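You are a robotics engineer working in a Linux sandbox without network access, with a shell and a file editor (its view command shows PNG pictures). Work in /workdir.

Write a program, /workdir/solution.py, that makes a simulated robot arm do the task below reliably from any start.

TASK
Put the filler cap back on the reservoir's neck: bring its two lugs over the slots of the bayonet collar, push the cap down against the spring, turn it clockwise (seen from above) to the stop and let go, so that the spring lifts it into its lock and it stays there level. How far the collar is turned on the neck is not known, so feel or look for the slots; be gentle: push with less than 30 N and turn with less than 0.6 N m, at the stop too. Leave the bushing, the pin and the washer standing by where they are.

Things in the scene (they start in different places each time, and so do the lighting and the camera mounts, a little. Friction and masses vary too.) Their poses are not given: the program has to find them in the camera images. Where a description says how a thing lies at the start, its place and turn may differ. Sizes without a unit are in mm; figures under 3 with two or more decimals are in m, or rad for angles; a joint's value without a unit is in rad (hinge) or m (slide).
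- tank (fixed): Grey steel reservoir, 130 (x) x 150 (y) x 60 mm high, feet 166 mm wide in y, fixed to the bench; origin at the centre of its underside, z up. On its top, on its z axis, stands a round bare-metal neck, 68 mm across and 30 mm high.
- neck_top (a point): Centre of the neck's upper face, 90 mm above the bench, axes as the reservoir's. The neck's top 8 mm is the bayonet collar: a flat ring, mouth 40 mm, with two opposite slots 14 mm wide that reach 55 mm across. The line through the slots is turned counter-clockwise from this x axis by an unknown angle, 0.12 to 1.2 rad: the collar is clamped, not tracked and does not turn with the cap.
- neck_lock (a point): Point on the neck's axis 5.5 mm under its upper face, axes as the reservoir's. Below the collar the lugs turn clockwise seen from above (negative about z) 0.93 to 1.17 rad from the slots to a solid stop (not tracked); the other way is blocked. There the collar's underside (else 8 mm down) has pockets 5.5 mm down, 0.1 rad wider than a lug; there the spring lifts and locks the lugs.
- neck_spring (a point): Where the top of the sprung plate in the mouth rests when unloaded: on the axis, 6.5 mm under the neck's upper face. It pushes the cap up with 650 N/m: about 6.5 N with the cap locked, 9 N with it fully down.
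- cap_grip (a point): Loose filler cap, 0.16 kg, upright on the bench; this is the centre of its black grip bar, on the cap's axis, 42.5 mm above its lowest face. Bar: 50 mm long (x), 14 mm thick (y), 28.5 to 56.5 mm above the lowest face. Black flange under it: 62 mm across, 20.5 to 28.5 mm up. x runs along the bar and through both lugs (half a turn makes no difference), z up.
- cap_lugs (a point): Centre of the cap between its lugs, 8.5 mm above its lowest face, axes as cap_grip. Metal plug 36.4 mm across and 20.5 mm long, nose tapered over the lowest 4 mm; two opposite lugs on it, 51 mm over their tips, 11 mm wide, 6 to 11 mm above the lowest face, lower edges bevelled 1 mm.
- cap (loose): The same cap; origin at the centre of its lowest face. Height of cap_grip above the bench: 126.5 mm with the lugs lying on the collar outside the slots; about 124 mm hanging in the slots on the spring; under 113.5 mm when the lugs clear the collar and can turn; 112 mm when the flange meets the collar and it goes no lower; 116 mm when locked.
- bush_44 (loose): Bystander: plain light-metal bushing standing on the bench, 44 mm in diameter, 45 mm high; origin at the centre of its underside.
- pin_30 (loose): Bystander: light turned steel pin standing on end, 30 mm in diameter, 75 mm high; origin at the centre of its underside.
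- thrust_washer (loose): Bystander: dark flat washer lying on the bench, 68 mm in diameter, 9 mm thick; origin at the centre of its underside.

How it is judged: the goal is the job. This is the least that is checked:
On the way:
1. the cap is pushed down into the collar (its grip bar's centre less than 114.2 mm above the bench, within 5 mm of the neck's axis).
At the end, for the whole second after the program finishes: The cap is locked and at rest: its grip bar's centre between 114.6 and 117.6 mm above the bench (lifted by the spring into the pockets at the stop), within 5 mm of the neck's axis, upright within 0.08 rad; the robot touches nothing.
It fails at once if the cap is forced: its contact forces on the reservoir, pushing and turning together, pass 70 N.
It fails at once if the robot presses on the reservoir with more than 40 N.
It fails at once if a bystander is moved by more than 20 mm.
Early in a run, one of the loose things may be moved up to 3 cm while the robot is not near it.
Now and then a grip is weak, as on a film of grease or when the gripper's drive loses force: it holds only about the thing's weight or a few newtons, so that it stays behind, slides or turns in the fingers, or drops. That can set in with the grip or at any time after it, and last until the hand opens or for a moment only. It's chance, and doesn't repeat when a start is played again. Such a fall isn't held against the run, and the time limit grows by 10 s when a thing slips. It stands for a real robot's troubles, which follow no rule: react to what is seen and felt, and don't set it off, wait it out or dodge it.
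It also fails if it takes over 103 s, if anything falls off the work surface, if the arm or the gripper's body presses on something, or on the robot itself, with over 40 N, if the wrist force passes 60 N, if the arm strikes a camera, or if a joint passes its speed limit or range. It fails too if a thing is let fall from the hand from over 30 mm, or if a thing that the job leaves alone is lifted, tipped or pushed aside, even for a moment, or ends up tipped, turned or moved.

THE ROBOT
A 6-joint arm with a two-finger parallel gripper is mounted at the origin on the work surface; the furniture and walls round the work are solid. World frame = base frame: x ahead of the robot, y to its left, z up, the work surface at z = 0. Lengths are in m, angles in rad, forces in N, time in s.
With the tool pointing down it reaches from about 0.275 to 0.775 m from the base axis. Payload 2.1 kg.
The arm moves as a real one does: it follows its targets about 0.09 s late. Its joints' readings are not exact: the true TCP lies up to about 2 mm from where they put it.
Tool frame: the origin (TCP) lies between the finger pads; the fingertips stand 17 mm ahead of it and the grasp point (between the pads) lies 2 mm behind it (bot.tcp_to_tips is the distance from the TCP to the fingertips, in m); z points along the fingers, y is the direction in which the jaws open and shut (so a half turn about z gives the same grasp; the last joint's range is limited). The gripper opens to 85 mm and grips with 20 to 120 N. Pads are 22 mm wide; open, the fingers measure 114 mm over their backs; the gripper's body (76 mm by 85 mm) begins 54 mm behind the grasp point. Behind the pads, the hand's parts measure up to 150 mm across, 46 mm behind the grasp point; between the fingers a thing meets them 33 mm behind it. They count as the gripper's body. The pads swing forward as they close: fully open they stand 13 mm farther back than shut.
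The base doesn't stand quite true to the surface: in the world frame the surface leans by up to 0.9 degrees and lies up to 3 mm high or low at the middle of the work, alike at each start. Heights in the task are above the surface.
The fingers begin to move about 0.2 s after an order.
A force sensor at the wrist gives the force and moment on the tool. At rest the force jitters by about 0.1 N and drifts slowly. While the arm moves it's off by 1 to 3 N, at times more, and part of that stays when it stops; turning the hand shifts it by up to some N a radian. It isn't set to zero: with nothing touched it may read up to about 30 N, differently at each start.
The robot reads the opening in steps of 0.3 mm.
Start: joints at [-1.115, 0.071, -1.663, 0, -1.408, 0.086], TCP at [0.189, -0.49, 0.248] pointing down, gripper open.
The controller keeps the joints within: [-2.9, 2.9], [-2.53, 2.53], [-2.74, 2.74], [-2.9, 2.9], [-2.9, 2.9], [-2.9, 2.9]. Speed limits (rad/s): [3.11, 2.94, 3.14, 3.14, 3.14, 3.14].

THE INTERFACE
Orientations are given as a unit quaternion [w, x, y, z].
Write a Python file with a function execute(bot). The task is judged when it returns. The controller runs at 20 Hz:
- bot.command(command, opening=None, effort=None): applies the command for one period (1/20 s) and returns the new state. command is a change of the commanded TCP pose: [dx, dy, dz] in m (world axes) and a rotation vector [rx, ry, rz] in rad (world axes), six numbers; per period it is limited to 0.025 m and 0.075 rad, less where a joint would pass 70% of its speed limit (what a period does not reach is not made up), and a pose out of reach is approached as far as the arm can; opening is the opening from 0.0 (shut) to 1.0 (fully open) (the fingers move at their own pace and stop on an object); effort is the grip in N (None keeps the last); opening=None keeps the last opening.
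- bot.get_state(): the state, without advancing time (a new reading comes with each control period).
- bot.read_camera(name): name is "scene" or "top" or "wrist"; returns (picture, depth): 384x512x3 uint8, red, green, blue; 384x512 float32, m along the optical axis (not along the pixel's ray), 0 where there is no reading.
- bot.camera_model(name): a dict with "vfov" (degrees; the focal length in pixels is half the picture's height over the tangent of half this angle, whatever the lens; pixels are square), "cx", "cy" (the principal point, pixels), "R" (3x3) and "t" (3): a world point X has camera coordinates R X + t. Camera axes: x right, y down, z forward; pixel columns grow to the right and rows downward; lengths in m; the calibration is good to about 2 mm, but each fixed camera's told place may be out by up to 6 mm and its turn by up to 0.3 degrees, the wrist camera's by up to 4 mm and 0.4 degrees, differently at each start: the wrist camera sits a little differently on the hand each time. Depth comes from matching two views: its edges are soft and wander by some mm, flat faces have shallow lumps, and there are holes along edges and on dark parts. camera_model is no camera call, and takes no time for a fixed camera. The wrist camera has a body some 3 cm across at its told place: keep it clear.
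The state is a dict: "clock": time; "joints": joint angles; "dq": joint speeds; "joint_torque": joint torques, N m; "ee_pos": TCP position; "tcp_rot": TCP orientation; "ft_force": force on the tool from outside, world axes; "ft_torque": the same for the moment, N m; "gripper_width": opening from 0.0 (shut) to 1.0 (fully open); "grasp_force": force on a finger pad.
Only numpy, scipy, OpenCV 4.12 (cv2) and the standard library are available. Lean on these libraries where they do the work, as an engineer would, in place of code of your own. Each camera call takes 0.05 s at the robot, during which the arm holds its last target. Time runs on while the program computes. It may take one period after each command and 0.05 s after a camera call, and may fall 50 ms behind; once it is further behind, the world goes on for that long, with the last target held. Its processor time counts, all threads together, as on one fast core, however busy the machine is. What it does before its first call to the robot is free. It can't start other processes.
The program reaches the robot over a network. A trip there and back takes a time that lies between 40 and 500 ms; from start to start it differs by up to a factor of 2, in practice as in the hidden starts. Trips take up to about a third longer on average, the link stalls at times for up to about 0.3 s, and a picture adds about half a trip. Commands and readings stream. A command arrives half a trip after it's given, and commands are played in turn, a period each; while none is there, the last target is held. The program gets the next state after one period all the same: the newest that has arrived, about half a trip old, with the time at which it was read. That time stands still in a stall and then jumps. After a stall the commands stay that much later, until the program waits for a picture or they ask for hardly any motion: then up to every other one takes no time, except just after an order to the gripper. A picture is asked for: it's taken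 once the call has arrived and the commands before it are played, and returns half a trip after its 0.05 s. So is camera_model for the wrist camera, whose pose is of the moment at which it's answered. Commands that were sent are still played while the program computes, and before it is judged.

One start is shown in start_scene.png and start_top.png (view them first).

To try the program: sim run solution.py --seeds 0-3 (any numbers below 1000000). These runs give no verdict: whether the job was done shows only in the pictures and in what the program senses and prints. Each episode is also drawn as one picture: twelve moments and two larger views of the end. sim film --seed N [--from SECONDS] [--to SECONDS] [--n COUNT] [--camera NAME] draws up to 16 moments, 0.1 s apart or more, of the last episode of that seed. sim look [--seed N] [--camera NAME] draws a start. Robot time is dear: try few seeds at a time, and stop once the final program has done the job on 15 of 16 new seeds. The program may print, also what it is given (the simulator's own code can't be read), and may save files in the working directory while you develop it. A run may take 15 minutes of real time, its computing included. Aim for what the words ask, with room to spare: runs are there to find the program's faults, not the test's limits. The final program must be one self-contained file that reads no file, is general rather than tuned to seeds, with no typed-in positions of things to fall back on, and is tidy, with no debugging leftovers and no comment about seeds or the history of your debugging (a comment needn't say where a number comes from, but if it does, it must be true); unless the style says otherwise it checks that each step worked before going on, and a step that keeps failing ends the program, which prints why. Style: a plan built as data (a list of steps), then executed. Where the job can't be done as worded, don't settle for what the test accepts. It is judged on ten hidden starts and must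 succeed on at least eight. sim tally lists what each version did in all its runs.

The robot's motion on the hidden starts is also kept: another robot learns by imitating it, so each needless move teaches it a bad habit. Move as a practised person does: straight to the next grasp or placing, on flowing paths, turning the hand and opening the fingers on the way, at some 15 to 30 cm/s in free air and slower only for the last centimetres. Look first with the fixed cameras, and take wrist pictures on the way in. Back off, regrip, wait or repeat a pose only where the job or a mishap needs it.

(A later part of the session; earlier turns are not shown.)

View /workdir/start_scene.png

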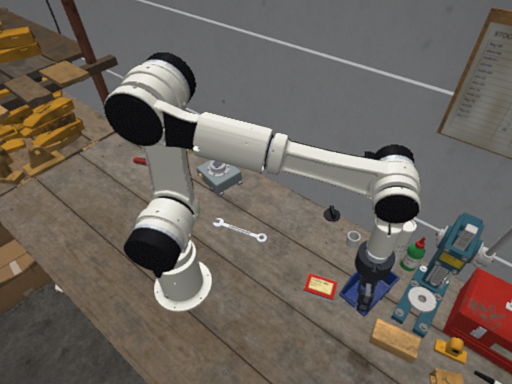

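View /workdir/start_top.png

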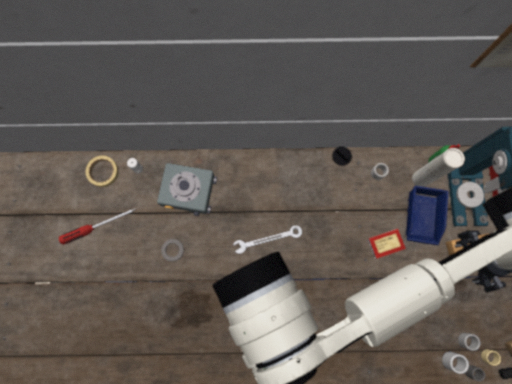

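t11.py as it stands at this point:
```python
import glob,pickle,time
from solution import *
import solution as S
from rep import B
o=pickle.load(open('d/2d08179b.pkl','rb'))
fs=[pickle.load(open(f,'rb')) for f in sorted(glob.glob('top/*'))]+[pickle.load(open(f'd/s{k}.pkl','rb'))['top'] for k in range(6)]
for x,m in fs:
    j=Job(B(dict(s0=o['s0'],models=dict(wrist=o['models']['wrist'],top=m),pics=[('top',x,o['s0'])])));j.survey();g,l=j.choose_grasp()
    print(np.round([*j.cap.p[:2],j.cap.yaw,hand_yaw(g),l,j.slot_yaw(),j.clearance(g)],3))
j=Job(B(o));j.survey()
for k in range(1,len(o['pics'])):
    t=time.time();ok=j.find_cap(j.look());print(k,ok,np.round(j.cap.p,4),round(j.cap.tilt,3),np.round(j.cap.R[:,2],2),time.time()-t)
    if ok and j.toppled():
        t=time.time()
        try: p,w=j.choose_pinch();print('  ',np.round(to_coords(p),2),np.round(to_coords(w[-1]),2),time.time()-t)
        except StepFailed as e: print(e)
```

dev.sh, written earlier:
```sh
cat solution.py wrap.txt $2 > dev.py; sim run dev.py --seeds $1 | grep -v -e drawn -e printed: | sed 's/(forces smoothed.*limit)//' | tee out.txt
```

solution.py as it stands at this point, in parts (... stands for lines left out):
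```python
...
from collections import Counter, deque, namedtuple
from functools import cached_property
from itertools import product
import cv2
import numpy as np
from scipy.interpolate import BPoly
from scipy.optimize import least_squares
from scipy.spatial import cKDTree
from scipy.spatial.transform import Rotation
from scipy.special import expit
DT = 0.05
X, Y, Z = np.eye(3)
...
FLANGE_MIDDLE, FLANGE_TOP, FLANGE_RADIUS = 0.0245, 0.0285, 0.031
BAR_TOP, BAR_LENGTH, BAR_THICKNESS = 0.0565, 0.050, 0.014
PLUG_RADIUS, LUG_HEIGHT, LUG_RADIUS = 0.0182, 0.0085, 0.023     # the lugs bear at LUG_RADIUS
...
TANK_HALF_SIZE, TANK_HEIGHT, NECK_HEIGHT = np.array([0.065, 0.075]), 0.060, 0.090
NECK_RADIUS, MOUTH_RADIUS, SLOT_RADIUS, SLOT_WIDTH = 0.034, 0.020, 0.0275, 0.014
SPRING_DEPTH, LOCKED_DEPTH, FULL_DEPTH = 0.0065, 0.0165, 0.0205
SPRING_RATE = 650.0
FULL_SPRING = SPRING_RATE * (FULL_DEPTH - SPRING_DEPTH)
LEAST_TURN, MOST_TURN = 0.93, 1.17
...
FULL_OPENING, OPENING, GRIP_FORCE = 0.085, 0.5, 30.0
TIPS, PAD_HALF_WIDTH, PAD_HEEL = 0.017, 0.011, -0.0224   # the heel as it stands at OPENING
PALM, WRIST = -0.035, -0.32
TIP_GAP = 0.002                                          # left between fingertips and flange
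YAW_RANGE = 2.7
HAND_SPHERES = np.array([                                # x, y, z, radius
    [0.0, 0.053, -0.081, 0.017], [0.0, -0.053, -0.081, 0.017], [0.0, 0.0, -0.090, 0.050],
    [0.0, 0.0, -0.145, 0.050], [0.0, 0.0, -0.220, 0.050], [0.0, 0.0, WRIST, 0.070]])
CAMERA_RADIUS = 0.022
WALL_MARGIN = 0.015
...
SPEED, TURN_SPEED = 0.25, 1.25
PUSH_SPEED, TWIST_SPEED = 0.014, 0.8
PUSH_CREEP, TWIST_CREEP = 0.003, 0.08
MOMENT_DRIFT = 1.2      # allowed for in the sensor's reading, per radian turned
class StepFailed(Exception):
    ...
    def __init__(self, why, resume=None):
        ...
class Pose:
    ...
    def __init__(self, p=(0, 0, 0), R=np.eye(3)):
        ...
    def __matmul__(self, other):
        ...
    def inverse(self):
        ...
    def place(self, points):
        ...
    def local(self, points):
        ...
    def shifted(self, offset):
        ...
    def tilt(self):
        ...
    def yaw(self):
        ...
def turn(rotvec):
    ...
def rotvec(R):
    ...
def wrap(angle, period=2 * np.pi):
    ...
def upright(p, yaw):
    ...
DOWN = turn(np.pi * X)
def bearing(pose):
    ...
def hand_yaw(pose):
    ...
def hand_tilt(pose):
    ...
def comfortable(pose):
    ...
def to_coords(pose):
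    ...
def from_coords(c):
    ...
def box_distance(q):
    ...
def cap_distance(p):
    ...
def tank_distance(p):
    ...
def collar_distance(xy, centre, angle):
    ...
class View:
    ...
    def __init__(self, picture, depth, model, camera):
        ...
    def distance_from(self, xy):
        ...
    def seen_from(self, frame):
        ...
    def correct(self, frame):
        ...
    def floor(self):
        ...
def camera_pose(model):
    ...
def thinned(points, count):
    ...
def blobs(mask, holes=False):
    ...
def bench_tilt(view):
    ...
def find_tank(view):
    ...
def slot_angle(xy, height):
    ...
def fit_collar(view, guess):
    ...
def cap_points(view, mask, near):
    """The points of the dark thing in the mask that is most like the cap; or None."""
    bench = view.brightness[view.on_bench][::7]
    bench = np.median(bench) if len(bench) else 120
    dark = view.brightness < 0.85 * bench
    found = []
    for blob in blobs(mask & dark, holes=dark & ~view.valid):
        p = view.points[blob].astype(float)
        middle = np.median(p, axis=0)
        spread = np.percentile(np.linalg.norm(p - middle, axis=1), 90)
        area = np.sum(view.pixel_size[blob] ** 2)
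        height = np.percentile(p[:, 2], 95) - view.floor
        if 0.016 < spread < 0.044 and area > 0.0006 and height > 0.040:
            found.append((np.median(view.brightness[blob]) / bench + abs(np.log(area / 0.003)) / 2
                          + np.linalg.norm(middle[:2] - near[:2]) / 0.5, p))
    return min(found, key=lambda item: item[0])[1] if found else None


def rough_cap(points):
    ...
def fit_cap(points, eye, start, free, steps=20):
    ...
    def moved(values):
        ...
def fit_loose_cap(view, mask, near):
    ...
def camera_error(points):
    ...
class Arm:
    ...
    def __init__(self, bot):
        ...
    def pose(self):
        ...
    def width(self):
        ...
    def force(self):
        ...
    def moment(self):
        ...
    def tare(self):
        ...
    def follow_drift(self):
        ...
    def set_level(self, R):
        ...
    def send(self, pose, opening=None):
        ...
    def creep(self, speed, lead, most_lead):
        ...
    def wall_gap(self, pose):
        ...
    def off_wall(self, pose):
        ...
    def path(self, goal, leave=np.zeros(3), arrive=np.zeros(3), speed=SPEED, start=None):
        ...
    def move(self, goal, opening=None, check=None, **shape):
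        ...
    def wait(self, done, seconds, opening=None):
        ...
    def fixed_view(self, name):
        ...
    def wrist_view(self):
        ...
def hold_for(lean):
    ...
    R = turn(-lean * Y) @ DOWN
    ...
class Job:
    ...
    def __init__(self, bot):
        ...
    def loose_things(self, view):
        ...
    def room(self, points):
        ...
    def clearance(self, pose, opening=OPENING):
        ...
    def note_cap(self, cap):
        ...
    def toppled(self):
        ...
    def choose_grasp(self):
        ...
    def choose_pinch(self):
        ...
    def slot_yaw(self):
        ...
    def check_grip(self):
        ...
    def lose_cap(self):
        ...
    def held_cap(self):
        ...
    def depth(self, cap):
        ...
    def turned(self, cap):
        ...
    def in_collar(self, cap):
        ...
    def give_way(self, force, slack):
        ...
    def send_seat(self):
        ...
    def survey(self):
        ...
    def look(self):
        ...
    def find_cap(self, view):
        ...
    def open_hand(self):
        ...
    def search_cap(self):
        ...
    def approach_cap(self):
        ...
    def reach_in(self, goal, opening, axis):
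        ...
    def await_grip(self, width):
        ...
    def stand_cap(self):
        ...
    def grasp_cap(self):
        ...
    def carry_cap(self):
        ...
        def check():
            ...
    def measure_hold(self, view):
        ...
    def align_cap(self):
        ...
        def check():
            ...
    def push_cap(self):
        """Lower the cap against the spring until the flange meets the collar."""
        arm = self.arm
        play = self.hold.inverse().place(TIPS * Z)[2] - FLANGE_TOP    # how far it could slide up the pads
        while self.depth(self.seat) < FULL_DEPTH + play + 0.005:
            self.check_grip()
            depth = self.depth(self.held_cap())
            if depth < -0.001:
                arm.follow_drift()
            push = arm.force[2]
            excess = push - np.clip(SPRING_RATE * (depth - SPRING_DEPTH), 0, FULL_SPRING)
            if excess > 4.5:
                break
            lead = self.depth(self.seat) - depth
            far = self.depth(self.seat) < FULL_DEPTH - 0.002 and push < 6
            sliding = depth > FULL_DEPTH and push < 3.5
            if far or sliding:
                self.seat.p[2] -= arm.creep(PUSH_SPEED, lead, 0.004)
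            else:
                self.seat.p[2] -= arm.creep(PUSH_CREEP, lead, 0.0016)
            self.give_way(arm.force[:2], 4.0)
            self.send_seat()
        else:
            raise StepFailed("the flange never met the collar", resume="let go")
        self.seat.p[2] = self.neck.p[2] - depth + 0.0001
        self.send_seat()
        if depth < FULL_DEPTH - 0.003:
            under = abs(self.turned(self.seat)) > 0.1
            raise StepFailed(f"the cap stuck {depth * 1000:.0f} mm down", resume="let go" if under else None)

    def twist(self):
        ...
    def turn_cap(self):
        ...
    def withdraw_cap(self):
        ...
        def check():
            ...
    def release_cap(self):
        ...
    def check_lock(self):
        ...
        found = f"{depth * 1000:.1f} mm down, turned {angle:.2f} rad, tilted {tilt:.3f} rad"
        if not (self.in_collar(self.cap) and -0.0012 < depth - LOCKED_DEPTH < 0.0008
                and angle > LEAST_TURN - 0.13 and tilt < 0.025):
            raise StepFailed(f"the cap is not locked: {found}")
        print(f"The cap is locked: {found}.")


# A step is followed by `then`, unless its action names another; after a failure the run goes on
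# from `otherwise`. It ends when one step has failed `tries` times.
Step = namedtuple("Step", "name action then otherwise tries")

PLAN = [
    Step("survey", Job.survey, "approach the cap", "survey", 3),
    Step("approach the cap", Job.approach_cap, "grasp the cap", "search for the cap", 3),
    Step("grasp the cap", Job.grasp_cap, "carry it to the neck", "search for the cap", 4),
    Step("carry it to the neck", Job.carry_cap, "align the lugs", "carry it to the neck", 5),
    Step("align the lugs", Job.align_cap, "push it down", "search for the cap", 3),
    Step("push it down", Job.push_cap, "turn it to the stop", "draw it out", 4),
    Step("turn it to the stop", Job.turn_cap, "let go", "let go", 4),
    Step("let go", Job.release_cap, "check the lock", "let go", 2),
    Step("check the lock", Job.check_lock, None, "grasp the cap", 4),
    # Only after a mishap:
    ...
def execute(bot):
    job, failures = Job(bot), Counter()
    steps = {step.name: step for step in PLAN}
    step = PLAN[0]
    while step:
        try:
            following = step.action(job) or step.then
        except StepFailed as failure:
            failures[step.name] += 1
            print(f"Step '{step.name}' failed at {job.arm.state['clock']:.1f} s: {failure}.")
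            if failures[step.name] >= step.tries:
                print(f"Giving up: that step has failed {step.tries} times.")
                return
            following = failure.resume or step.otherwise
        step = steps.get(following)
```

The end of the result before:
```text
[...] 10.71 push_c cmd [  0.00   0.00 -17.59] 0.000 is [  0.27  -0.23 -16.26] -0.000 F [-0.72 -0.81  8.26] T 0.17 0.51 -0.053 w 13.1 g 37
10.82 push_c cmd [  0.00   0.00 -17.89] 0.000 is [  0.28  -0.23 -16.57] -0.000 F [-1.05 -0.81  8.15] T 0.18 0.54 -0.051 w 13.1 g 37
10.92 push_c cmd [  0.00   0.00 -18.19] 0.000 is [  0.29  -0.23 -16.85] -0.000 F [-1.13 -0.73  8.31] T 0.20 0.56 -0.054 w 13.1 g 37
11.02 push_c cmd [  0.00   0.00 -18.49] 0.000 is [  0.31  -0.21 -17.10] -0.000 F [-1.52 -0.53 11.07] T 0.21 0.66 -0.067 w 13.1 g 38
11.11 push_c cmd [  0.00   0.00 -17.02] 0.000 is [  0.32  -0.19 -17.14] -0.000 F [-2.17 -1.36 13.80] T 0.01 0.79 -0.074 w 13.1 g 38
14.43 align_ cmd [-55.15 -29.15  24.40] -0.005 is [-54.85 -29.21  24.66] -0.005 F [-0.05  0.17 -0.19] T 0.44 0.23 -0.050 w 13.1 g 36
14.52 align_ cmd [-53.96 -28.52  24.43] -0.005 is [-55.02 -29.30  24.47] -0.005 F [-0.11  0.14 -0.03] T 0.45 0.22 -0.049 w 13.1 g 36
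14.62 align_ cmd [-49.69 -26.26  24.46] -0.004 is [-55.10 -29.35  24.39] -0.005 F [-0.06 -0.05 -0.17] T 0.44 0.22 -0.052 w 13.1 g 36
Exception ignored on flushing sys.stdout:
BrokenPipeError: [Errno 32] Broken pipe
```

```bash
cd /workdir; python3 - <<'E'
s=open('solution.py').read()
def rep(a,b):
    global s
    assert s.count(a)==1,a
    s=s.replace(a,b)
def between(a,b,new):
    global s
    i=s.index(a);j=s.index(b,i) if b else len(s)
    s=s[:i]+new+s[j:]
between("        p = view.points[blob].astype(float)\n","    return min(found",'''        p, shade = view.points[blob].astype(float), view.brightness[blob] / bench
        middle = np.median(p[shade <= np.percentile(shade, 70)], axis=0)
        distance = np.linalg.norm(p - middle, axis=1)
        own = distance < 0.046      # a neighbour may touch it in the picture
        area = np.sum(view.pixel_size[blob][own] ** 2)
        if own.mean() > 0.65 and area > 0.0006 and np.percentile(p[own, 2], 95) > view.floor + 0.040:
            found.append((np.median(shade[own]) + abs(np.log(area / 0.003)) / 2 + 2 * (1 - own.mean())
                          + np.linalg.norm(middle[:2] - near[:2]) / 0.5, p[own]))
''')
rep("""            if excess > 4.5:
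                break
""","""            if excess > 4.5:
                break
            recent.append(push)
""")
rep("        while self.depth(self.seat) < FULL_DEPTH + play","        recent = deque([0.0], maxlen=5)\n        while self.depth(self.seat) < FULL_DEPTH + play")
rep("        if depth < FULL_DEPTH - 0.003:\n","""        # If the cap has slid down the pads, the spring's force tells how deep it is.
        sprung = min(recent) > FULL_SPRING - 2.2 and push > FULL_SPRING + 1
        if depth < FULL_DEPTH - 0.003 and not sprung:
""")
between("# A step is followed","Step = namedtuple",'''# A step is followed by `then`, unless its action names another; after a failure the run goes on
# from `otherwise`. It ends when a step has failed `tries` times or been run MOST_RUNS times.
MOST_RUNS = 8
''')
rep("    job, failures = Job(bot), Counter()","    job, runs, failures = Job(bot), Counter(), Counter()")
rep("""    while step:
        try:""","""    while step:
        runs[step.name] += 1
        if runs[step.name] > MOST_RUNS:
            print(f"Giving up: the job keeps coming back to step '{step.name}'.")
            return
        try:""")
open('solution.py','w').write(s)
E
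python3 t11.py | head -33 | cut -c1-60 | column -c 200; ls -tr top | cat -n | head -0; python3 - <<'E'
import glob,os,pickle,numpy as np
fs=sorted(glob.glob('/workdir/top/*'));t=sorted(fs,key=os.path.getmtime)
print([(i,t.index(fs[i])+6) for i in (7,17,19,21,23)])
E
cat solution.py
```

```text
[(7, 24), (17, 7), (19, 18), (21, 15), (23, 14)]
"""Put the bayonet filler cap back on the reservoir's neck.

The job is the list PLAN at the end of the file. All geometry is in a levelled frame: the
robot's base frame, turned so that z is the bench's normal. Units are m, rad, N and s.
"""
from collections import Counter, deque, namedtuple
from functools import cached_property
from itertools import product

import cv2
import numpy as np
from scipy.interpolate import BPoly
from scipy.optimize import least_squares
from scipy.spatial import cKDTree
from scipy.spatial.transform import Rotation
from scipy.special import expit

DT = 0.05
X, Y, Z = np.eye(3)

# The cap, measured from the centre of its lowest face.
FLANGE_MIDDLE, FLANGE_TOP, FLANGE_RADIUS = 0.0245, 0.0285, 0.031
BAR_TOP, BAR_LENGTH, BAR_THICKNESS = 0.0565, 0.050, 0.014
PLUG_RADIUS, LUG_HEIGHT, LUG_RADIUS = 0.0182, 0.0085, 0.023     # the lugs bear at LUG_RADIUS

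# The reservoir. Depths are those of the cap's lowest face under the neck's upper face.
TANK_HALF_SIZE, TANK_HEIGHT, NECK_HEIGHT = np.array([0.065, 0.075]), 0.060, 0.090
NECK_RADIUS, MOUTH_RADIUS, SLOT_RADIUS, SLOT_WIDTH = 0.034, 0.020, 0.0275, 0.014
SPRING_DEPTH, LOCKED_DEPTH, FULL_DEPTH = 0.0065, 0.0165, 0.0205
SPRING_RATE = 650.0
FULL_SPRING = SPRING_RATE * (FULL_DEPTH - SPRING_DEPTH)
LEAST_TURN, MOST_TURN = 0.93, 1.17

# The hand, in the tool frame.
FULL_OPENING, OPENING, GRIP_FORCE = 0.085, 0.5, 30.0
TIPS, PAD_HALF_WIDTH, PAD_HEEL = 0.017, 0.011, -0.0224   # the heel as it stands at OPENING
PALM, WRIST = -0.035, -0.32
TIP_GAP = 0.002                                          # left between fingertips and flange
YAW_RANGE = 2.7
HAND_SPHERES = np.array([                                # x, y, z, radius
    [0.0, 0.053, -0.081, 0.017], [0.0, -0.053, -0.081, 0.017], [0.0, 0.0, -0.090, 0.050],
    [0.0, 0.0, -0.145, 0.050], [0.0, 0.0, -0.220, 0.050], [0.0, 0.0, WRIST, 0.070]])
CAMERA_RADIUS = 0.022
WALL_MARGIN = 0.015

# Speeds in free air, in the neck, and while feeling for a contact. The arm is stiff and its
# senses come late, so the last ones are what keeps the force and the moment low.
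SPEED, TURN_SPEED = 0.25, 1.25
PUSH_SPEED, TWIST_SPEED = 0.014, 0.8
PUSH_CREEP, TWIST_CREEP = 0.003, 0.08
MOMENT_DRIFT = 1.2      # allowed for in the sensor's reading, per radian turned


class StepFailed(Exception):
    """A step's check did not pass; `resume` names the step to go on from, if not the plan's."""

    def __init__(self, why, resume=None):
        super().__init__(why)
        self.resume = resume


# ---------------------------------------------------------------- geometry

class Pose:
    """A rigid transform."""

    def __init__(self, p=(0, 0, 0), R=np.eye(3)):
        self.p, self.R = np.array(p, float), R

    def __matmul__(self, other):
        return Pose(self.p + self.R @ other.p, self.R @ other.R)

    def inverse(self):
        return Pose(-self.R.T @ self.p, self.R.T)

    def place(self, points):
        return points @ self.R.T + self.p

    def local(self, points):
        return (points - self.p) @ self.R

    def shifted(self, offset):
        return Pose(self.p + offset, self.R)

    @property
    def tilt(self):
        return np.arccos(np.clip(self.R[2, 2], -1, 1))

    @property
    def yaw(self):
        return np.arctan2(self.R[1, 0] - self.R[0, 1], self.R[0, 0] + self.R[1, 1])


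def turn(rotvec):
    return Rotation.from_rotvec(rotvec).as_matrix()


def rotvec(R):
    return Rotation.from_matrix(R).as_rotvec()


def wrap(angle, period=2 * np.pi):
    return (angle + period / 2) % period - period / 2


def upright(p, yaw):
    return Pose(p, turn(yaw * Z))


DOWN = turn(np.pi * X)


def bearing(pose):
    return np.arctan2(pose.p[1], pose.p[0])


def hand_yaw(pose):
    """The hand's turn about the vertical, unwrapped as the last joint's range has it."""
    return bearing(pose) + wrap(Pose(R=pose.R @ DOWN).yaw - bearing(pose))


def hand_tilt(pose):
    return np.pi - pose.tilt


def comfortable(pose):
    """Whether the arm can take the pose well within its joints' ranges, its wrist bent."""
    outwards = pose.R[:2, 2] @ pose.p[:2] / np.linalg.norm(pose.p[:2])
    return (abs(hand_yaw(pose) - bearing(pose)) < YAW_RANGE - 0.8 * hand_tilt(pose)
            and outwards < 0.45 and 0.27 < np.linalg.norm(pose.place(WRIST * Z)[:2]) < 0.74)


def to_coords(pose):
    """Position, tilt and yaw of the hand: the space in which paths are drawn."""
    yaw = hand_yaw(pose)
    return np.r_[pose.p, rotvec(pose.R @ DOWN @ turn(-yaw * Z))[:2], yaw]


def from_coords(c):
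    return Pose(c[:3], turn([c[3], c[4], 0]) @ turn(c[5] * Z) @ DOWN)


def box_distance(q):
    return np.linalg.norm(np.maximum(q, 0), axis=-1) + np.minimum(q.max(axis=-1), 0)


def cap_distance(p):
    """Signed distance to the cap from points in its own frame."""
    r, z = np.hypot(p[:, 0], p[:, 1]), p[:, 2]
    plug = box_distance(np.c_[r - PLUG_RADIUS, abs(z - 0.012) - 0.012])
    lugs = box_distance(abs(p - LUG_HEIGHT * Z) - [0.0255, 0.0055, 0.0025])
    flange = box_distance(np.c_[r - FLANGE_RADIUS, abs(z - FLANGE_MIDDLE) - 0.004])
    bar = box_distance(abs(p - 0.040 * Z) - [0.023, 0.005, 0.0145]) - 0.002
    return np.minimum.reduce([plug, lugs, flange, bar])


def tank_distance(p):
    """Signed distance to the reservoir from points in its own frame."""
    body = box_distance(abs(p) - [*TANK_HALF_SIZE, TANK_HEIGHT])
    return np.minimum(body, box_distance(np.c_[np.hypot(p[:, 0], p[:, 1]) - NECK_RADIUS, p[:, 2] - NECK_HEIGHT]))


def collar_distance(xy, centre, angle):
    """Signed distance to the outline of the collar's upper face, positive on the metal."""
    d = xy - centre
    r = np.hypot(d[:, 0], d[:, 1])
    across = abs(d @ [-np.sin(angle), np.cos(angle)])
    slots = np.maximum(across - SLOT_WIDTH / 2, r - SLOT_RADIUS)
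    return np.minimum(np.minimum(NECK_RADIUS - r, r - MOUTH_RADIUS), slots)


# ---------------------------------------------------------------- seeing

class View:
    """One picture as a cloud of points."""

    def __init__(self, picture, depth, model, camera):
        rows, cols = depth.shape
        focal = rows / 2 / np.tan(np.radians(model["vfov"]) / 2)
        lens = np.array([[focal, 0, model["cx"]], [0, focal, model["cy"]], [0, 0, 1]])
        v, u = np.indices(depth.shape, np.float32)
        self.points = cv2.transform(cv2.merge([u * depth, v * depth, depth]),
                                    np.c_[camera.R @ np.linalg.inv(lens), camera.p])
        self.valid = depth > 0
        self.brightness = np.maximum(np.maximum(picture[..., 0], picture[..., 1]), picture[..., 2])
        self.pixel_size = depth / np.float32(focal)
        self.eye = camera.p
        self.in_reach = self.valid & (abs(self.distance_from([0, 0]) - 0.525) < 0.25)
        self.on_bench = self.in_reach & (abs(self.points[..., 2]) < 0.025)

    def distance_from(self, xy):
        return cv2.magnitude(self.points[..., 0] - np.float32(xy[0]), self.points[..., 1] - np.float32(xy[1]))

    def seen_from(self, frame):
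        back = frame.inverse()
        return cv2.transform(self.points, np.c_[back.R, back.p])

    def correct(self, frame):
        self.points, self.eye = self.seen_from(frame), frame.local(self.eye)

    @cached_property
    def floor(self):
        bench = self.points[..., 2][self.on_bench]
        return float(np.median(bench[::7])) if len(bench) > 500 else 0.0


def camera_pose(model):
    return Pose(model["t"], np.array(model["R"])).inverse()


def thinned(points, count):
    return points[::max(1, len(points) // count)]


def blobs(mask, holes=False):
    """The connected parts of a mask, without specks and threads; they may join across `holes`."""
    kernel = np.ones((3, 3), np.uint8)
    solid = cv2.morphologyEx((mask | holes).astype(np.uint8), cv2.MORPH_CLOSE, kernel)
    labels = cv2.connectedComponents(cv2.morphologyEx(solid, cv2.MORPH_OPEN, kernel))[1]
    rows, cols = np.nonzero(mask)
    labels = labels[rows, cols]
    for k in np.flatnonzero(np.bincount(labels) >= 50):
        if k:
            yield rows[labels == k], cols[labels == k]


def bench_tilt(view):
    """The rotation that takes z to the bench's normal."""
    p = thinned(view.points[view.on_bench], 8000)
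    rows, keep = np.c_[p[:, :2], np.ones(len(p))], np.ones(len(p), bool)
    for band in (0.010, 0.006, 0.005, 0.005):
        plane = np.linalg.lstsq(rows[keep], p[keep, 2], rcond=None)[0]
        keep = abs(rows @ plane - p[:, 2]) < band
    return turn([plane[1], -plane[0], 0])


def find_tank(view):
    """The reservoir's pose and, roughly, the neck's with x along the slots; or None."""
    height = view.points[..., 2] - view.floor
    for blob in blobs(view.in_reach & (height > 0.045) & (height < 0.11)):
        p, h = view.points[blob], height[blob]
        _, size, angle = cv2.minAreaRect(p[:, :2].astype(np.float32))
        raised = p[h > (TANK_HEIGHT + NECK_HEIGHT) / 2, :2]
        if abs(np.sort(size) - 2 * TANK_HALF_SIZE).max() > 0.025 or len(raised) < 50:
            continue
        centre = np.median(raised, axis=0)
        if np.percentile(np.linalg.norm(raised - centre, axis=1), 90) > 0.045:
            continue
        tank = upright([*centre, view.floor], np.radians(angle) + np.pi / 2 * (size[0] > size[1]))
        return tank, upright([*centre, NECK_HEIGHT], slot_angle(p[:, :2] - centre, p[:, 2]))
    return None


def slot_angle(xy, height):
    """The direction in which the collar's inner band dips on both sides."""
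    r = np.hypot(xy[:, 0], xy[:, 1])
    band = (r > MOUTH_RADIUS - 0.001) & (r < SLOT_RADIUS)
    a = np.arctan2(xy[band, 1], xy[band, 0])
    rows = np.c_[np.cos(2 * a), np.sin(2 * a), np.cos(a), np.sin(a), r[band], np.ones(len(a))]
    c = np.linalg.lstsq(rows, -height[band], rcond=None)[0]
    return np.arctan2(c[1], c[0]) / 2


def fit_collar(view, guess):
    """The neck's pose, x along the slots, from a close view; or None."""
    p = view.points[view.valid & (view.distance_from(guess.p) < 0.055)
                    & (view.points[..., 2] < guess.p[2] + 0.010)].astype(float)
    if len(p) < 3000:
        return None
    top = np.median(p[p[:, 2] > np.percentile(p[:, 2], 90) - 0.003, 2])
    rays = p - view.eye
    xy = view.eye[:2] + rays[:, :2] * ((top - view.eye[2]) / rays[:, 2:])
    metal = expit((p[:, 2] - top + 0.003) / 0.0007)
    centre = xy[metal > 0.5].mean(axis=0)
    r = np.linalg.norm(xy - centre, axis=1)
    ring = (r > MOUTH_RADIUS - 0.0015) & (r < NECK_RADIUS + 0.006)
    xy, metal = xy[ring][::2], metal[ring][::2]
    fit = least_squares(
        lambda c: expit((collar_distance(xy, c[:2], c[2]) + c[3]) / 0.0006) - metal,
        [*centre, slot_angle(xy - centre, metal), 0.0], x_scale=[1e-3, 1e-3, 0.03, 1e-3],
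        max_nfev=15)
    if np.std(fit.fun) > 0.25 or abs(fit.x[3]) > 0.002:
        return None
    return upright([*fit.x[:2], top], fit.x[2])


def cap_points(view, mask, near):
    """The points of the dark thing in the mask that is most like the cap; or None."""
    bench = view.brightness[view.on_bench][::7]
    bench = np.median(bench) if len(bench) else 120
    dark = view.brightness < 0.85 * bench
    found = []
    for blob in blobs(mask & dark, holes=dark & ~view.valid):
        p, shade = view.points[blob].astype(float), view.brightness[blob] / bench
        middle = np.median(p[shade <= np.percentile(shade, 70)], axis=0)
        distance = np.linalg.norm(p - middle, axis=1)
        own = distance < 0.046      # a neighbour may touch it in the picture
        area = np.sum(view.pixel_size[blob][own] ** 2)
        if own.mean() > 0.65 and area > 0.0006 and np.percentile(p[own, 2], 95) > view.floor + 0.040:
            found.append((np.median(shade[own]) + abs(np.log(area / 0.003)) / 2 + 2 * (1 - own.mean())
                          + np.linalg.norm(middle[:2] - near[:2]) / 0.5, p[own]))
    return min(found, key=lambda item: item[0])[1] if found else None


def rough_cap(points):
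    """An upright cap's pose, from the ridge that its bar makes."""
    top = np.percentile(points[:, 2], 95)
    bar = points[points[:, 2] > top - 0.010, :2]
    along = np.linalg.eigh(np.cov(bar.T))[1][:, 1]
    centre = (bar.mean(axis=0) + points[:, :2].mean(axis=0)) / 2
    return upright([*centre, top - BAR_TOP], np.arctan2(along[1], along[0]))


def fit_cap(points, eye, start, free, steps=20):
    """Fit the cap to points, moving it from `start` along the `free` ones of its six axes.

    Returns the pose and the share of the points that lie on faces turned to the eye.
    """
    def moved(values):
        change = np.zeros(6)
        change[list(free)] = values
        pivot = Pose(FLANGE_TOP * Z)
        return start @ pivot @ Pose(change[:3], turn(change[3:] / FLANGE_RADIUS)) @ pivot.inverse()

    fit = least_squares(lambda values: cap_distance(moved(values).local(points)), np.zeros(len(free)),
                        x_scale=0.002, loss="cauchy", f_scale=0.001, max_nfev=steps, ftol=1e-4)
    pose = moved(fit.x)
    rays = eye - points
    in_front = points + 0.004 * rays / np.linalg.norm(rays, axis=1, keepdims=True)
    return pose, np.mean((abs(fit.fun) < 0.0015) & (cap_distance(pose.local(in_front)) > -0.0005))


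def fit_loose_cap(view, mask, near):
    """The cap's pose from a close view, standing or toppled; or None."""
    dark = cap_points(view, mask, near)
    if dark is None:
        return None
    pose, share = fit_cap(thinned(dark, 900), view.eye, rough_cap(dark), [0, 1, 2, 5])
    if share > 0.8:
        return fit_cap(thinned(dark, 900), view.eye, pose, range(6), steps=4)[0]
    middle = dark.mean(axis=0)
    points = view.points[mask & (view.distance_from(middle) < 0.045)].astype(float)
    for tilt in (0.8, 2.2):
        tries = []
        for heading, roll in product(np.arange(6) * np.pi / 3, np.arange(3) * np.pi / 3):
            R = turn(heading * Z) @ turn(tilt * Y) @ turn(roll * Z)
            start = Pose(middle - R @ (FLANGE_TOP * Z) - 0.010 * Z, R)
            tries.append(fit_cap(thinned(points, 150), view.eye, start, range(6), steps=12))
        best = max(tries, key=lambda item: item[1])[0]
        pose, share = fit_cap(thinned(points, 900), view.eye, best, range(6))
        if share > 0.68:
            return pose
    return None


def camera_error(points):
    """The shift that puts the pads, seen at OPENING in the tool frame, where they really are."""
    half = OPENING * FULL_OPENING / 2
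    points = points[points[:, 2] < 0.01]
    points = points[(abs(points - [0, 0, -0.0125]) < [0.02, half + 0.015, 0.0225]).all(axis=1)]
    shift = np.zeros(3)
    for _ in range(2):
        x, y, z = (points + shift).T
        pad = (z > -0.016) & (z < 0.004)
        face = pad & (abs(x) < 0.005) & (abs(abs(y) - half) < 0.007)
        if min(np.sum(face & (y < 0)), np.sum(face & (y > 0))) < 8:
            return None
        middle = (np.median(y[face & (y < 0)]) + np.median(y[face & (y > 0)])) / 2
        behind_face = abs(y - middle) - half
< truncated lines 371-681 >
... view.correct(Pose(-arm.pose.R @ shift))
        return view

    def find_cap(self, view):
        cap = fit_loose_cap(view, self.loose_things(view), self.arm.pose.p)
        if cap is not None:
            self.note_cap(cap)
        return cap is not None

    def open_hand(self):
        if not self.arm.wait(lambda: self.arm.width > BAR_THICKNESS + 0.008, 1.5, OPENING):
            raise StepFailed("the hand does not open")

    def search_cap(self):
        """After a mishap: open the hand, rise, and look for the cap from ever farther away."""
        arm = self.arm
        self.open_hand()
        place, yaw = self.cap.p, hand_yaw(arm.target)
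        for height, back in ((0.21, 0.02), (0.32, 0.03)):
            look = from_coords([*place[:2], height, 0, 0, yaw])
            arm.move(arm.off_wall(look.shifted(-back * look.R[:, 0])), OPENING, leave=0.05 * Z)
            if self.find_cap(self.look()):
                return
        for name in ("top", "scene"):
            view = arm.fixed_view(name)
            points = cap_points(view, self.loose_things(view) & (view.distance_from(place) < 0.35), place)
            if points is not None:
                cap = rough_cap(points)
                self.note_cap(cap.shifted(-view.floor * Z))
                return
        raise StepFailed("no camera finds the cap")

    def approach_cap(self):
        """Go to just short of the grasp and measure the cap from there."""
        arm = self.arm
        self.open_hand()
        if self.toppled():
            pinch, _ = self.choose_pinch()
            look, opening = pinch.shifted(0.085 * Z), 1.0
        else:
            grasp, _ = self.choose_grasp()
            look, opening = grasp.shifted(0.055 * Z - 0.02 * grasp.R[:, 0]), OPENING
        climb = max(0.0, look.p[2] - arm.target.p[2])
        distance = np.linalg.norm(look.p - arm.target.p)
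        arm.move(arm.off_wall(look), opening, leave=climb * Z, arrive=0.2 * distance * Z)
        if not self.find_cap(self.look()):
            raise StepFailed("the cap is not where it was")
        return "stand it up" if self.toppled() else None

    def reach_in(self, goal, opening, axis):
        """Come in along an axis and shut the hand on arrival; stop short if the fingers meet anything."""
        arm = self.arm
        arm.tare()
        path = arm.path(goal, arrive=0.045 * axis, speed=0.12)
        for i, pose in enumerate(path):
            arm.send(pose, 0.0 if i >= len(path) - 3 else opening)
            if arm.force @ axis > 10:
                arm.move(arm.pose.shifted(0.01 * axis), opening)
                raise StepFailed("the fingers met something on the way down")

    def await_grip(self, width):
        arm = self.arm
        if not arm.wait(lambda: abs(arm.width - width) < 0.004 and arm.state["grasp_force"] > 0.5 * GRIP_FORCE, 1.2):
            raise StepFailed("the fingers did not close firmly on the cap")

    def stand_cap(self):
        """Pinch a toppled cap across its flange, turn it upright and set it down."""
        arm = self.arm
        pinch, way = self.choose_pinch()
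        above = pinch.shifted(-0.055 * pinch.R[:, 2])
        arm.move(above, 1.0, speed=0.15)
        self.reach_in(pinch, 1.0, -pinch.R[:, 2])
        try:
            self.await_grip(2 * FLANGE_RADIUS)
            for pose in way:
                arm.send(pose)
                if arm.width < 2 * FLANGE_RADIUS - 0.008 or np.linalg.norm(arm.force) > 20:
                    raise StepFailed("the cap slipped or struck something while being stood up")
        finally:
            self.cap = Pose(arm.pose.p)
            arm.wait(lambda: arm.width > 0.078, 1.0, 1.0)
            arm.move(arm.target.shifted(-0.05 * arm.target.R[:, 2] + 0.02 * Z), 1.0)

    def grasp_cap(self):
        """Close on the bar with the fingertips just over the flange."""
        if self.toppled():
            return "approach the cap"
        grasp, lean = self.choose_grasp()
        self.hold = hold_for(lean)
        self.reach_in(grasp, OPENING, self.cap.R[:, 2])
        self.await_grip(BAR_THICKNESS)
        self.seat = self.arm.target @ self.hold
        if self.in_collar(self.cap):
            return "push it down"
        return "draw it out" if self.cap.p[2] > TANK_HEIGHT - 0.01 else None

    def carry_cap(self):
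        """Carry the cap to beside the neck; one picture shows both the slots and how it is held."""
        arm, start = self.arm, self.arm.target

        def check():
            lifted = np.linalg.norm(arm.target.p - start.p)
            if lifted < 0.015 and self.depth(self.held_cap()) > 0 and arm.state["grasp_force"] < 0.4 * GRIP_FORCE:
                raise StepFailed("the grip is weak", resume="approach the cap")
            self.check_grip()

        beside = upright(self.neck.p, self.slot_yaw()) @ Pose([-0.064, 0, 0.028])
        rise = max(0.0, beside.p[2] - (start @ self.hold).p[2])
        arm.move(beside @ self.hold.inverse(), check=check, leave=(rise + 0.01) * Z)
        view = arm.wrist_view()
        self.check_grip()
        self.measure_hold(view)
        neck = fit_collar(view, self.neck)
        if neck is None:
            raise StepFailed("the collar's slots are not to be seen")
        self.neck = neck

    def measure_hold(self, view):
        """Find how the cap has slid or swung between the pads."""
        tool = view.seen_from(self.arm.pose)
        points = tool[view.valid & (view.points[..., 2] > self.neck.p[2] + 0.010) & (tool[..., 2] > -0.02)]
        finger = (abs(points[:, 0]) < PAD_HALF_WIDTH + 0.004) & (points[:, 2] < TIPS + 0.003)
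        near = np.linalg.norm(self.hold.local(points) - FLANGE_TOP * Z, axis=1) < 0.055
        points = thinned(points[near & ~finger].astype(float), 900)
        if len(points) < 200:
            self.lose_cap()
        tries = []
        for slide in (0.0, 0.006, 0.012, 0.018, 0.024):
            tries.append(fit_cap(points, self.arm.mount.p, self.hold @ Pose(-slide * Z), [0, 2, 4]))
            if tries[-1][1] > 0.8:
                break
        hold, share = max(tries, key=lambda item: item[1])
        if share < 0.6:
            raise StepFailed("the cap's place in the hand cannot be made out")
        self.hold = hold
        self.cap = self.held_cap()

    def align_cap(self):
        """Bring the lugs over the slots, the nose just above the mouth."""
        self.seat = upright(self.neck.p + 0.004 * Z, self.slot_yaw())

        def check():
            self.check_grip()
            self.arm.follow_drift()

        self.arm.tare()
        self.arm.move(self.seat @ self.hold.inverse(), check=check, arrive=0.024 * Z, speed=0.15)

    def push_cap(self):
        """Lower the cap against the spring until the flange meets the collar."""
        arm = self.arm
        play = self.hold.inverse().place(TIPS * Z)[2] - FLANGE_TOP    # how far it could slide up the pads
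        recent = deque([0.0], maxlen=5)
        while self.depth(self.seat) < FULL_DEPTH + play + 0.005:
            self.check_grip()
            depth = self.depth(self.held_cap())
            if depth < -0.001:
                arm.follow_drift()
            push = arm.force[2]
            excess = push - np.clip(SPRING_RATE * (depth - SPRING_DEPTH), 0, FULL_SPRING)
            if excess > 4.5:
                break
            recent.append(push)
            lead = self.depth(self.seat) - depth
            far = self.depth(self.seat) < FULL_DEPTH - 0.002 and push < 6
            sliding = depth > FULL_DEPTH and push < 3.5
            if far or sliding:
                self.seat.p[2] -= arm.creep(PUSH_SPEED, lead, 0.004)
            else:
                self.seat.p[2] -= arm.creep(PUSH_CREEP, lead, 0.0016)
            self.give_way(arm.force[:2], 4.0)
            self.send_seat()
        else:
            raise StepFailed("the flange never met the collar", resume="let go")
        self.seat.p[2] = self.neck.p[2] - depth + 0.0001
        self.send_seat()
        # If the cap has slid down the pads, the spring's force tells how deep it is.
        sprung = min(recent) > FULL_SPRING - 2.2 and push > FULL_SPRING + 1
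        if depth < FULL_DEPTH - 0.003 and not sprung:
            under = abs(self.turned(self.seat)) > 0.1
            raise StepFailed(f"the cap stuck {depth * 1000:.0f} mm down", resume="let go" if under else None)

    def twist(self):
        """The moment on the cap about its own axis, counter-clockwise; it has a drifting offset."""
        hand = self.arm.pose
        lever = hand.R @ self.hold.place(LUG_HEIGHT * Z)
        return (np.cross(lever, self.arm.force) - self.arm.moment) @ hand.R[:, 2]

    def turn_cap(self):
        """Turn clockwise: softly until the lugs are under the collar, then briskly, then softly
        over the stretch where the stop may be, until both lugs bear on it."""
        arm = self.arm
        arm.wait(lambda: arm.force[2] < FULL_SPRING + 4, 0.2)
        recent = deque(maxlen=12)   # angle, moment and sideways force while the cap turned freely
        soft_from, speed, centre = LEAST_TURN - 0.04, 0.0, self.seat.p[:2].copy()
        while self.turned(self.seat) < MOST_TURN + 0.11:
            self.check_grip()
            angle, felt = self.turned(self.seat), self.turned(self.held_cap())
            now = np.array([felt, self.twist(), *arm.force[:2]])
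            change = now - np.median(recent or [now], axis=0)
            moment, sideways = change[1] - MOMENT_DRIFT * abs(change[0]), change[2:]
            at_stop = felt > soft_from - 0.01 and moment > 0.025
            # One lug alone pushes the cap aside; two make a pure couple.
            couple = moment - LUG_RADIUS * np.linalg.norm(sideways)
            if moment > (0.25 if at_stop else 0.15) or (at_stop and couple > 0.04):
                break
            if at_stop:
                self.give_way(sideways, 0.5)
                step = arm.creep(TWIST_CREEP / 2, angle - felt, 0.015)
            elif angle < 0.11:
                speed = 1.8 * TWIST_CREEP
                step = arm.creep(speed, angle - felt, 0.045)
            elif angle < soft_from:
                speed = min(speed + 3.0 * DT, TWIST_SPEED, np.sqrt(5.0 * (soft_from - angle)) + TWIST_CREEP / 2)
                step = min(speed * DT, soft_from - angle + 1e-4)
            else:
                step = arm.creep(TWIST_CREEP, angle - felt, 0.021)
            if arm.fresh and not at_stop:
                recent.append(now)
                self.seat.p[:2] += (centre - self.held_cap().p[:2]) * DT    # make up for the arm's sag
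                if arm.force[2] > FULL_SPRING + 4 and felt > 0.01:    # the flange rubs on the collar
                    self.seat.p[2] += 0.0005 * DT
            self.seat.R = turn(-step * Z) @ self.seat.R
            self.give_way(arm.force[:2], 12.0)
            self.send_seat()
        else:
            raise StepFailed("no stop was felt")
        self.seat.R = turn((angle - felt + 0.003) * Z) @ self.seat.R
        self.send_seat()
        if not at_stop:
            raise StepFailed(f"the cap jammed after {felt:.2f} rad")

    def withdraw_cap(self):
        """Draw the cap straight up out of the mouth."""
        arm = self.arm

        def check():
            self.check_grip()
            if arm.force[2] < -8:
                raise StepFailed("the lugs catch under the collar")

        rise = max(0.0, self.depth(self.seat)) + 0.004
        arm.move(arm.target.shifted(rise * Z), check=check, speed=PUSH_SPEED)

    def release_cap(self):
        """Open the hand, so that the spring lifts the lugs into their pockets, and rise clear."""
        arm = self.arm
        self.open_hand()
        clear = arm.target.shifted(0.07 * Z)
        arm.move(clear.shifted(-0.012 * clear.R[:, 0]), OPENING, leave=0.04 * Z, speed=0.18)

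    def check_lock(self):
        """Locked means on the axis, turned to the stop, lifted to the pockets' height and level."""
        view = self.look()
        if not self.find_cap(view):
            raise StepFailed("the cap is not to be seen on the neck", resume="search for the cap")
        tops = view.points[..., 2][view.valid & (abs(view.distance_from(self.neck.p) - 0.058) < 0.005)]
        tops = tops[abs(tops + NECK_HEIGHT - TANK_HEIGHT - self.neck.p[2]) < 0.006]
        if len(tops) > 200:     # heights compare best within one picture
            self.neck.p[2] = np.median(tops) + NECK_HEIGHT - TANK_HEIGHT
        depth, angle, tilt = self.depth(self.cap), self.turned(self.cap), self.cap.tilt
        found = f"{depth * 1000:.1f} mm down, turned {angle:.2f} rad, tilted {tilt:.3f} rad"
        if not (self.in_collar(self.cap) and -0.0012 < depth - LOCKED_DEPTH < 0.0008
                and angle > LEAST_TURN - 0.13 and tilt < 0.025):
            raise StepFailed(f"the cap is not locked: {found}")
        print(f"The cap is locked: {found}.")


# A step is followed by `then`, unless its action names another; after a failure the run goes on
# from `otherwise`. It ends when a step has failed `tries` times or been run MOST_RUNS times.
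MOST_RUNS = 8
Step = namedtuple("Step", "name action then otherwise tries")

PLAN = [
    Step("survey", Job.survey, "approach the cap", "survey", 3),
    Step("approach the cap", Job.approach_cap, "grasp the cap", "search for the cap", 3),
    Step("grasp the cap", Job.grasp_cap, "carry it to the neck", "search for the cap", 4),
    Step("carry it to the neck", Job.carry_cap, "align the lugs", "carry it to the neck", 5),
    Step("align the lugs", Job.align_cap, "push it down", "search for the cap", 3),
    Step("push it down", Job.push_cap, "turn it to the stop", "draw it out", 4),
    Step("turn it to the stop", Job.turn_cap, "let go", "let go", 4),
    Step("let go", Job.release_cap, "check the lock", "let go", 2),
    Step("check the lock", Job.check_lock, None, "grasp the cap", 4),
    # Only after a mishap:
    Step("draw it out", Job.withdraw_cap, "carry it to the neck", "let go", 3),
    Step("stand it up", Job.stand_cap, "search for the cap", "search for the cap", 3),
    Step("search for the cap", Job.search_cap, "approach the cap", "search for the cap", 2),
]


def execute(bot):
    job, runs, failures = Job(bot), Counter(), Counter()
    steps = {step.name: step for step in PLAN}
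    step = PLAN[0]
    while step:
        runs[step.name] += 1
        if runs[step.name] > MOST_RUNS:
            print(f"Giving up: the job keeps coming back to step '{step.name}'.")
            return
        try:
            following = step.action(job) or step.then
        except StepFailed as failure:
            failures[step.name] += 1
            print(f"Step '{step.name}' failed at {job.arm.state['clock']:.1f} s: {failure}.")
            if failures[step.name] >= step.tries:
                print(f"Giving up: that step has failed {step.tries} times.")
                return
            following = failure.resume or step.otherwise
        step = steps.get(following)
bash: column: command not found
```

```bash
cd /workdir; python3 - <<'E'
s=open('solution.py').read()
def rep(a,b):
    global s
    assert s.count(a)==1,a
    s=s.replace(a,b)
rep("def turn(rotvec):\n    return Rotation.from_rotvec(rotvec)","def turn(vector):\n    return Rotation.from_rotvec(vector)")
rep('"carry it to the neck", "search for the cap", 4),','"carry it to the neck", "approach the cap", 4),')
open('solution.py','w').write(s)
E
python3 t11.py | head -30 | cut -c1-16 | paste - - - - - -
cat > x4.txt <<'E'
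_ch=Job.choose_grasp
def _c2(self):
    w=self.arm.wall; self.arm.wall=self.cap.p[0]+.066
    try: r=_ch(self); print('  lean',r[1],'tilt %.2f yaw %.2f'%(hand_tilt(r[0]),hand_yaw(r[0]))); return r
    finally: self.arm.wall=w
Job.choose_grasp=_c2
E
sh dev.sh 14-15; sh dev.sh 18; sh dev.sh 24 x4.txt;  sh dev.sh 33-34 x4.txt; sh dev.sh 0 x4.txt
```

```text
[ 0.457 -0.206  	[ 0.52  -0.193  	[ 0.438 -0.317  	[ 0.421 -0.242  	[ 0.448 -0.281  	[ 0.412 -0.265  
[ 0.508 -0.08   	[ 0.526 -0.265  	[ 0.474 -0.218 -	[ 0.494 -0.277  	[ 0.49  -0.107  	[ 0.437 -0.031  
[ 0.438 -0.238  	[ 0.412 -0.194  	[ 0.486 -0.118  	[ 0.442 -0.039  	[ 0.475 -0.101 -	[ 0.534 -0.114  
[ 0.417 -0.075 -	[ 0.475 -0.157 -	[ 0.422 -0.142 -	[ 0.491 -0.341  	[ 0.506 -0.13  -	[ 0.534 -0.245  
[ 0.471 -0.1    	[ 0.529 -0.085 -	[ 0.455 -0.228 -	[ 0.487 -0.141 -	[ 0.472 -0.081  	[ 0.518 -0.103  
seed 14: ran (19.57 s, 0.22 s of it while the program computed)
  peaks : {'wrist_N': 22.77, 'joint_speed': 0.41}
    The cap is locked: 16.5 mm down, turned 1.04 rad, tilted 0.005 rad.
    log 37dca576 mount [ 0.0016 -0.0018  0.0015] lean -0.3233909797837759 neck [0.399  0.1875 0.0909] cap [0.3992 0.187  0.0744] wall 0.61921585
    peak push 22.1 lateral 11.6 twist 0.35 slide [ 0.9767 -0.      5.8876] mingrip 33.569984436035156
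    appro@0.4 grasp@3.1 carry@4.6 align@7.5 push_@8.4 turn_@11.6 relea@16.4 check@17.8
seed 15: ran (17.89 s, 0.12 s of it while the program computed)
  peaks : {'wrist_N': 19.59, 'joint_speed': 0.38}
    The cap is locked: 16.6 mm down, turned 0.97 rad, tilted 0.007 rad.
    log 13c2556a mount [-0.001   0.0028  0.0034] lean -0.003898913934924585 neck [0.4128 0.1037 0.0902] cap [0.412  0.1037 0.0737] wall 0.6219152
    peak push 20.9 lateral 5.3 twist 0.19 slide [-1.5025 -0.      2.5647] mingrip 31.941922903060913
    appro@0.3 grasp@3.2 carry@4.6 align@7.3 push_@8.3 turn_@11.7 relea@15.0 check@16.3
2 run
seed 18: ran (19.02 s)
  peaks : {'wrist_N': 16.98, 'joint_speed': 0.28}
    The cap is locked: 16.6 mm down, turned 1.18 rad, tilted 0.008 rad.
    log 30370a8b mount [ 0.0018 -0.0013  0.0039] lean -0.006513485632473591 neck [0.4651 0.1341 0.0899] cap [0.4648 0.1335 0.0733] wall 0.6280103
    peak push 18.8 lateral 5.1 twist 0.32 slide [-0.9147 -0.      0.7969] mingrip 31.095063604243478
    appro@0.3 grasp@3.0 carry@4.5 align@6.5 push_@7.4 turn_@10.0 relea@16.2 check@17.5
1 run
seed 24: ran (19.02 s, 0.12 s of it while the program computed)
  peaks : {'wrist_N': 14.58, 'joint_speed': 0.31}
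      lean 0 tilt 0.20 yaw 1.61
      lean 0 tilt 0.20 yaw 1.55
    The cap is locked: 16.6 mm down, turned 0.95 rad, tilted 0.002 rad.
    log 10d215a8 mount [-0.0032  0.0022 -0.0007] lean -0.001754086369560369 neck [0.4377 0.2176 0.0908] cap [0.4375 0.2168 0.0742] wall 0.6175127
    peak push 16.1 lateral 5.2 twist 0.22 slide [-0.9919  0.     10.0729] mingrip 27.937355381436646
    appro@0.3 grasp@3.6 carry@5.0 align@7.9 push_@8.8 turn_@11.8 relea@16.0 check@17.4
1 run
seed 33: ran (18.42 s, 0.22 s of it while the program computed)
  peaks : {'wrist_N': 21.81, 'joint_speed': 0.32}
      lean 0 tilt 0.20 yaw -1.36
      lean 0.24 tilt 0.26 yaw -1.26
    The cap is locked: 16.5 mm down, turned 1.08 rad, tilted 0.004 rad.
    log 058c996a mount [-0.0034 -0.0011 -0.    ] lean -0.2390576370507731 neck [0.4072 0.1492 0.0909] cap [0.4072 0.1486 0.0743] wall 0.6212212
    peak push 22.0 lateral 10.3 twist 0.24 slide [0.5619 0.     7.9437] mingrip 28.653608335589524
    appro@0.3 grasp@2.7 carry@4.2 align@6.6 push_@7.8 turn_@10.6 relea@15.4 check@16.7
seed 34: ran (17.48 s, 0.23 s of it while the program computed)
  peaks : {'wrist_N': 17.48, 'joint_speed': 0.4}
      lean 0.4 tilt 0.40 yaw -1.22
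      lean 0.32 tilt 0.33 yaw -1.34
    The cap is locked: 16.4 mm down, turned 0.96 rad, tilted 0.010 rad.
    log 84a07aae mount [0.0023 0.0008 0.0013] lean -0.3172542932570089 neck [0.4381 0.1014 0.0889] cap [0.4368 0.0998 0.0725] wall 0.616841
    peak push 18.7 lateral 7.5 twist 0.22 slide [ 1.1959 -0.      9.4882] mingrip 28.427411128068343
    appro@0.3 grasp@3.1 carry@4.6 align@7.4 push_@8.4 turn_@11.1 relea@14.4 check@15.7
2 run
seed 0: ran (16.59 s, 0.05 s of it while the program computed)
  peaks : {'wrist_N': 15.6, 'joint_speed': 0.45}
      lean 0.4 tilt 0.40 yaw 0.17
      lean 0.4 tilt 0.40 yaw 0.11
    The cap is locked: 16.7 mm down, turned 0.91 rad, tilted 0.006 rad.
    log 2d052f57 mount [ 0.0016 -0.0019  0.0024] lean -0.42214136516979434 neck [0.42   0.0951 0.0911] cap [0.42   0.0941 0.0745] wall 0.62508833
    peak push 16.8 lateral 8.9 twist 0.15 slide [1.1271 0.     6.8253] mingrip 33.53587746620178
    appro@0.4 grasp@3.5 carry@4.9 align@6.9 push_@7.9 turn_@10.5 relea@13.5 check@14.9
1 run
```

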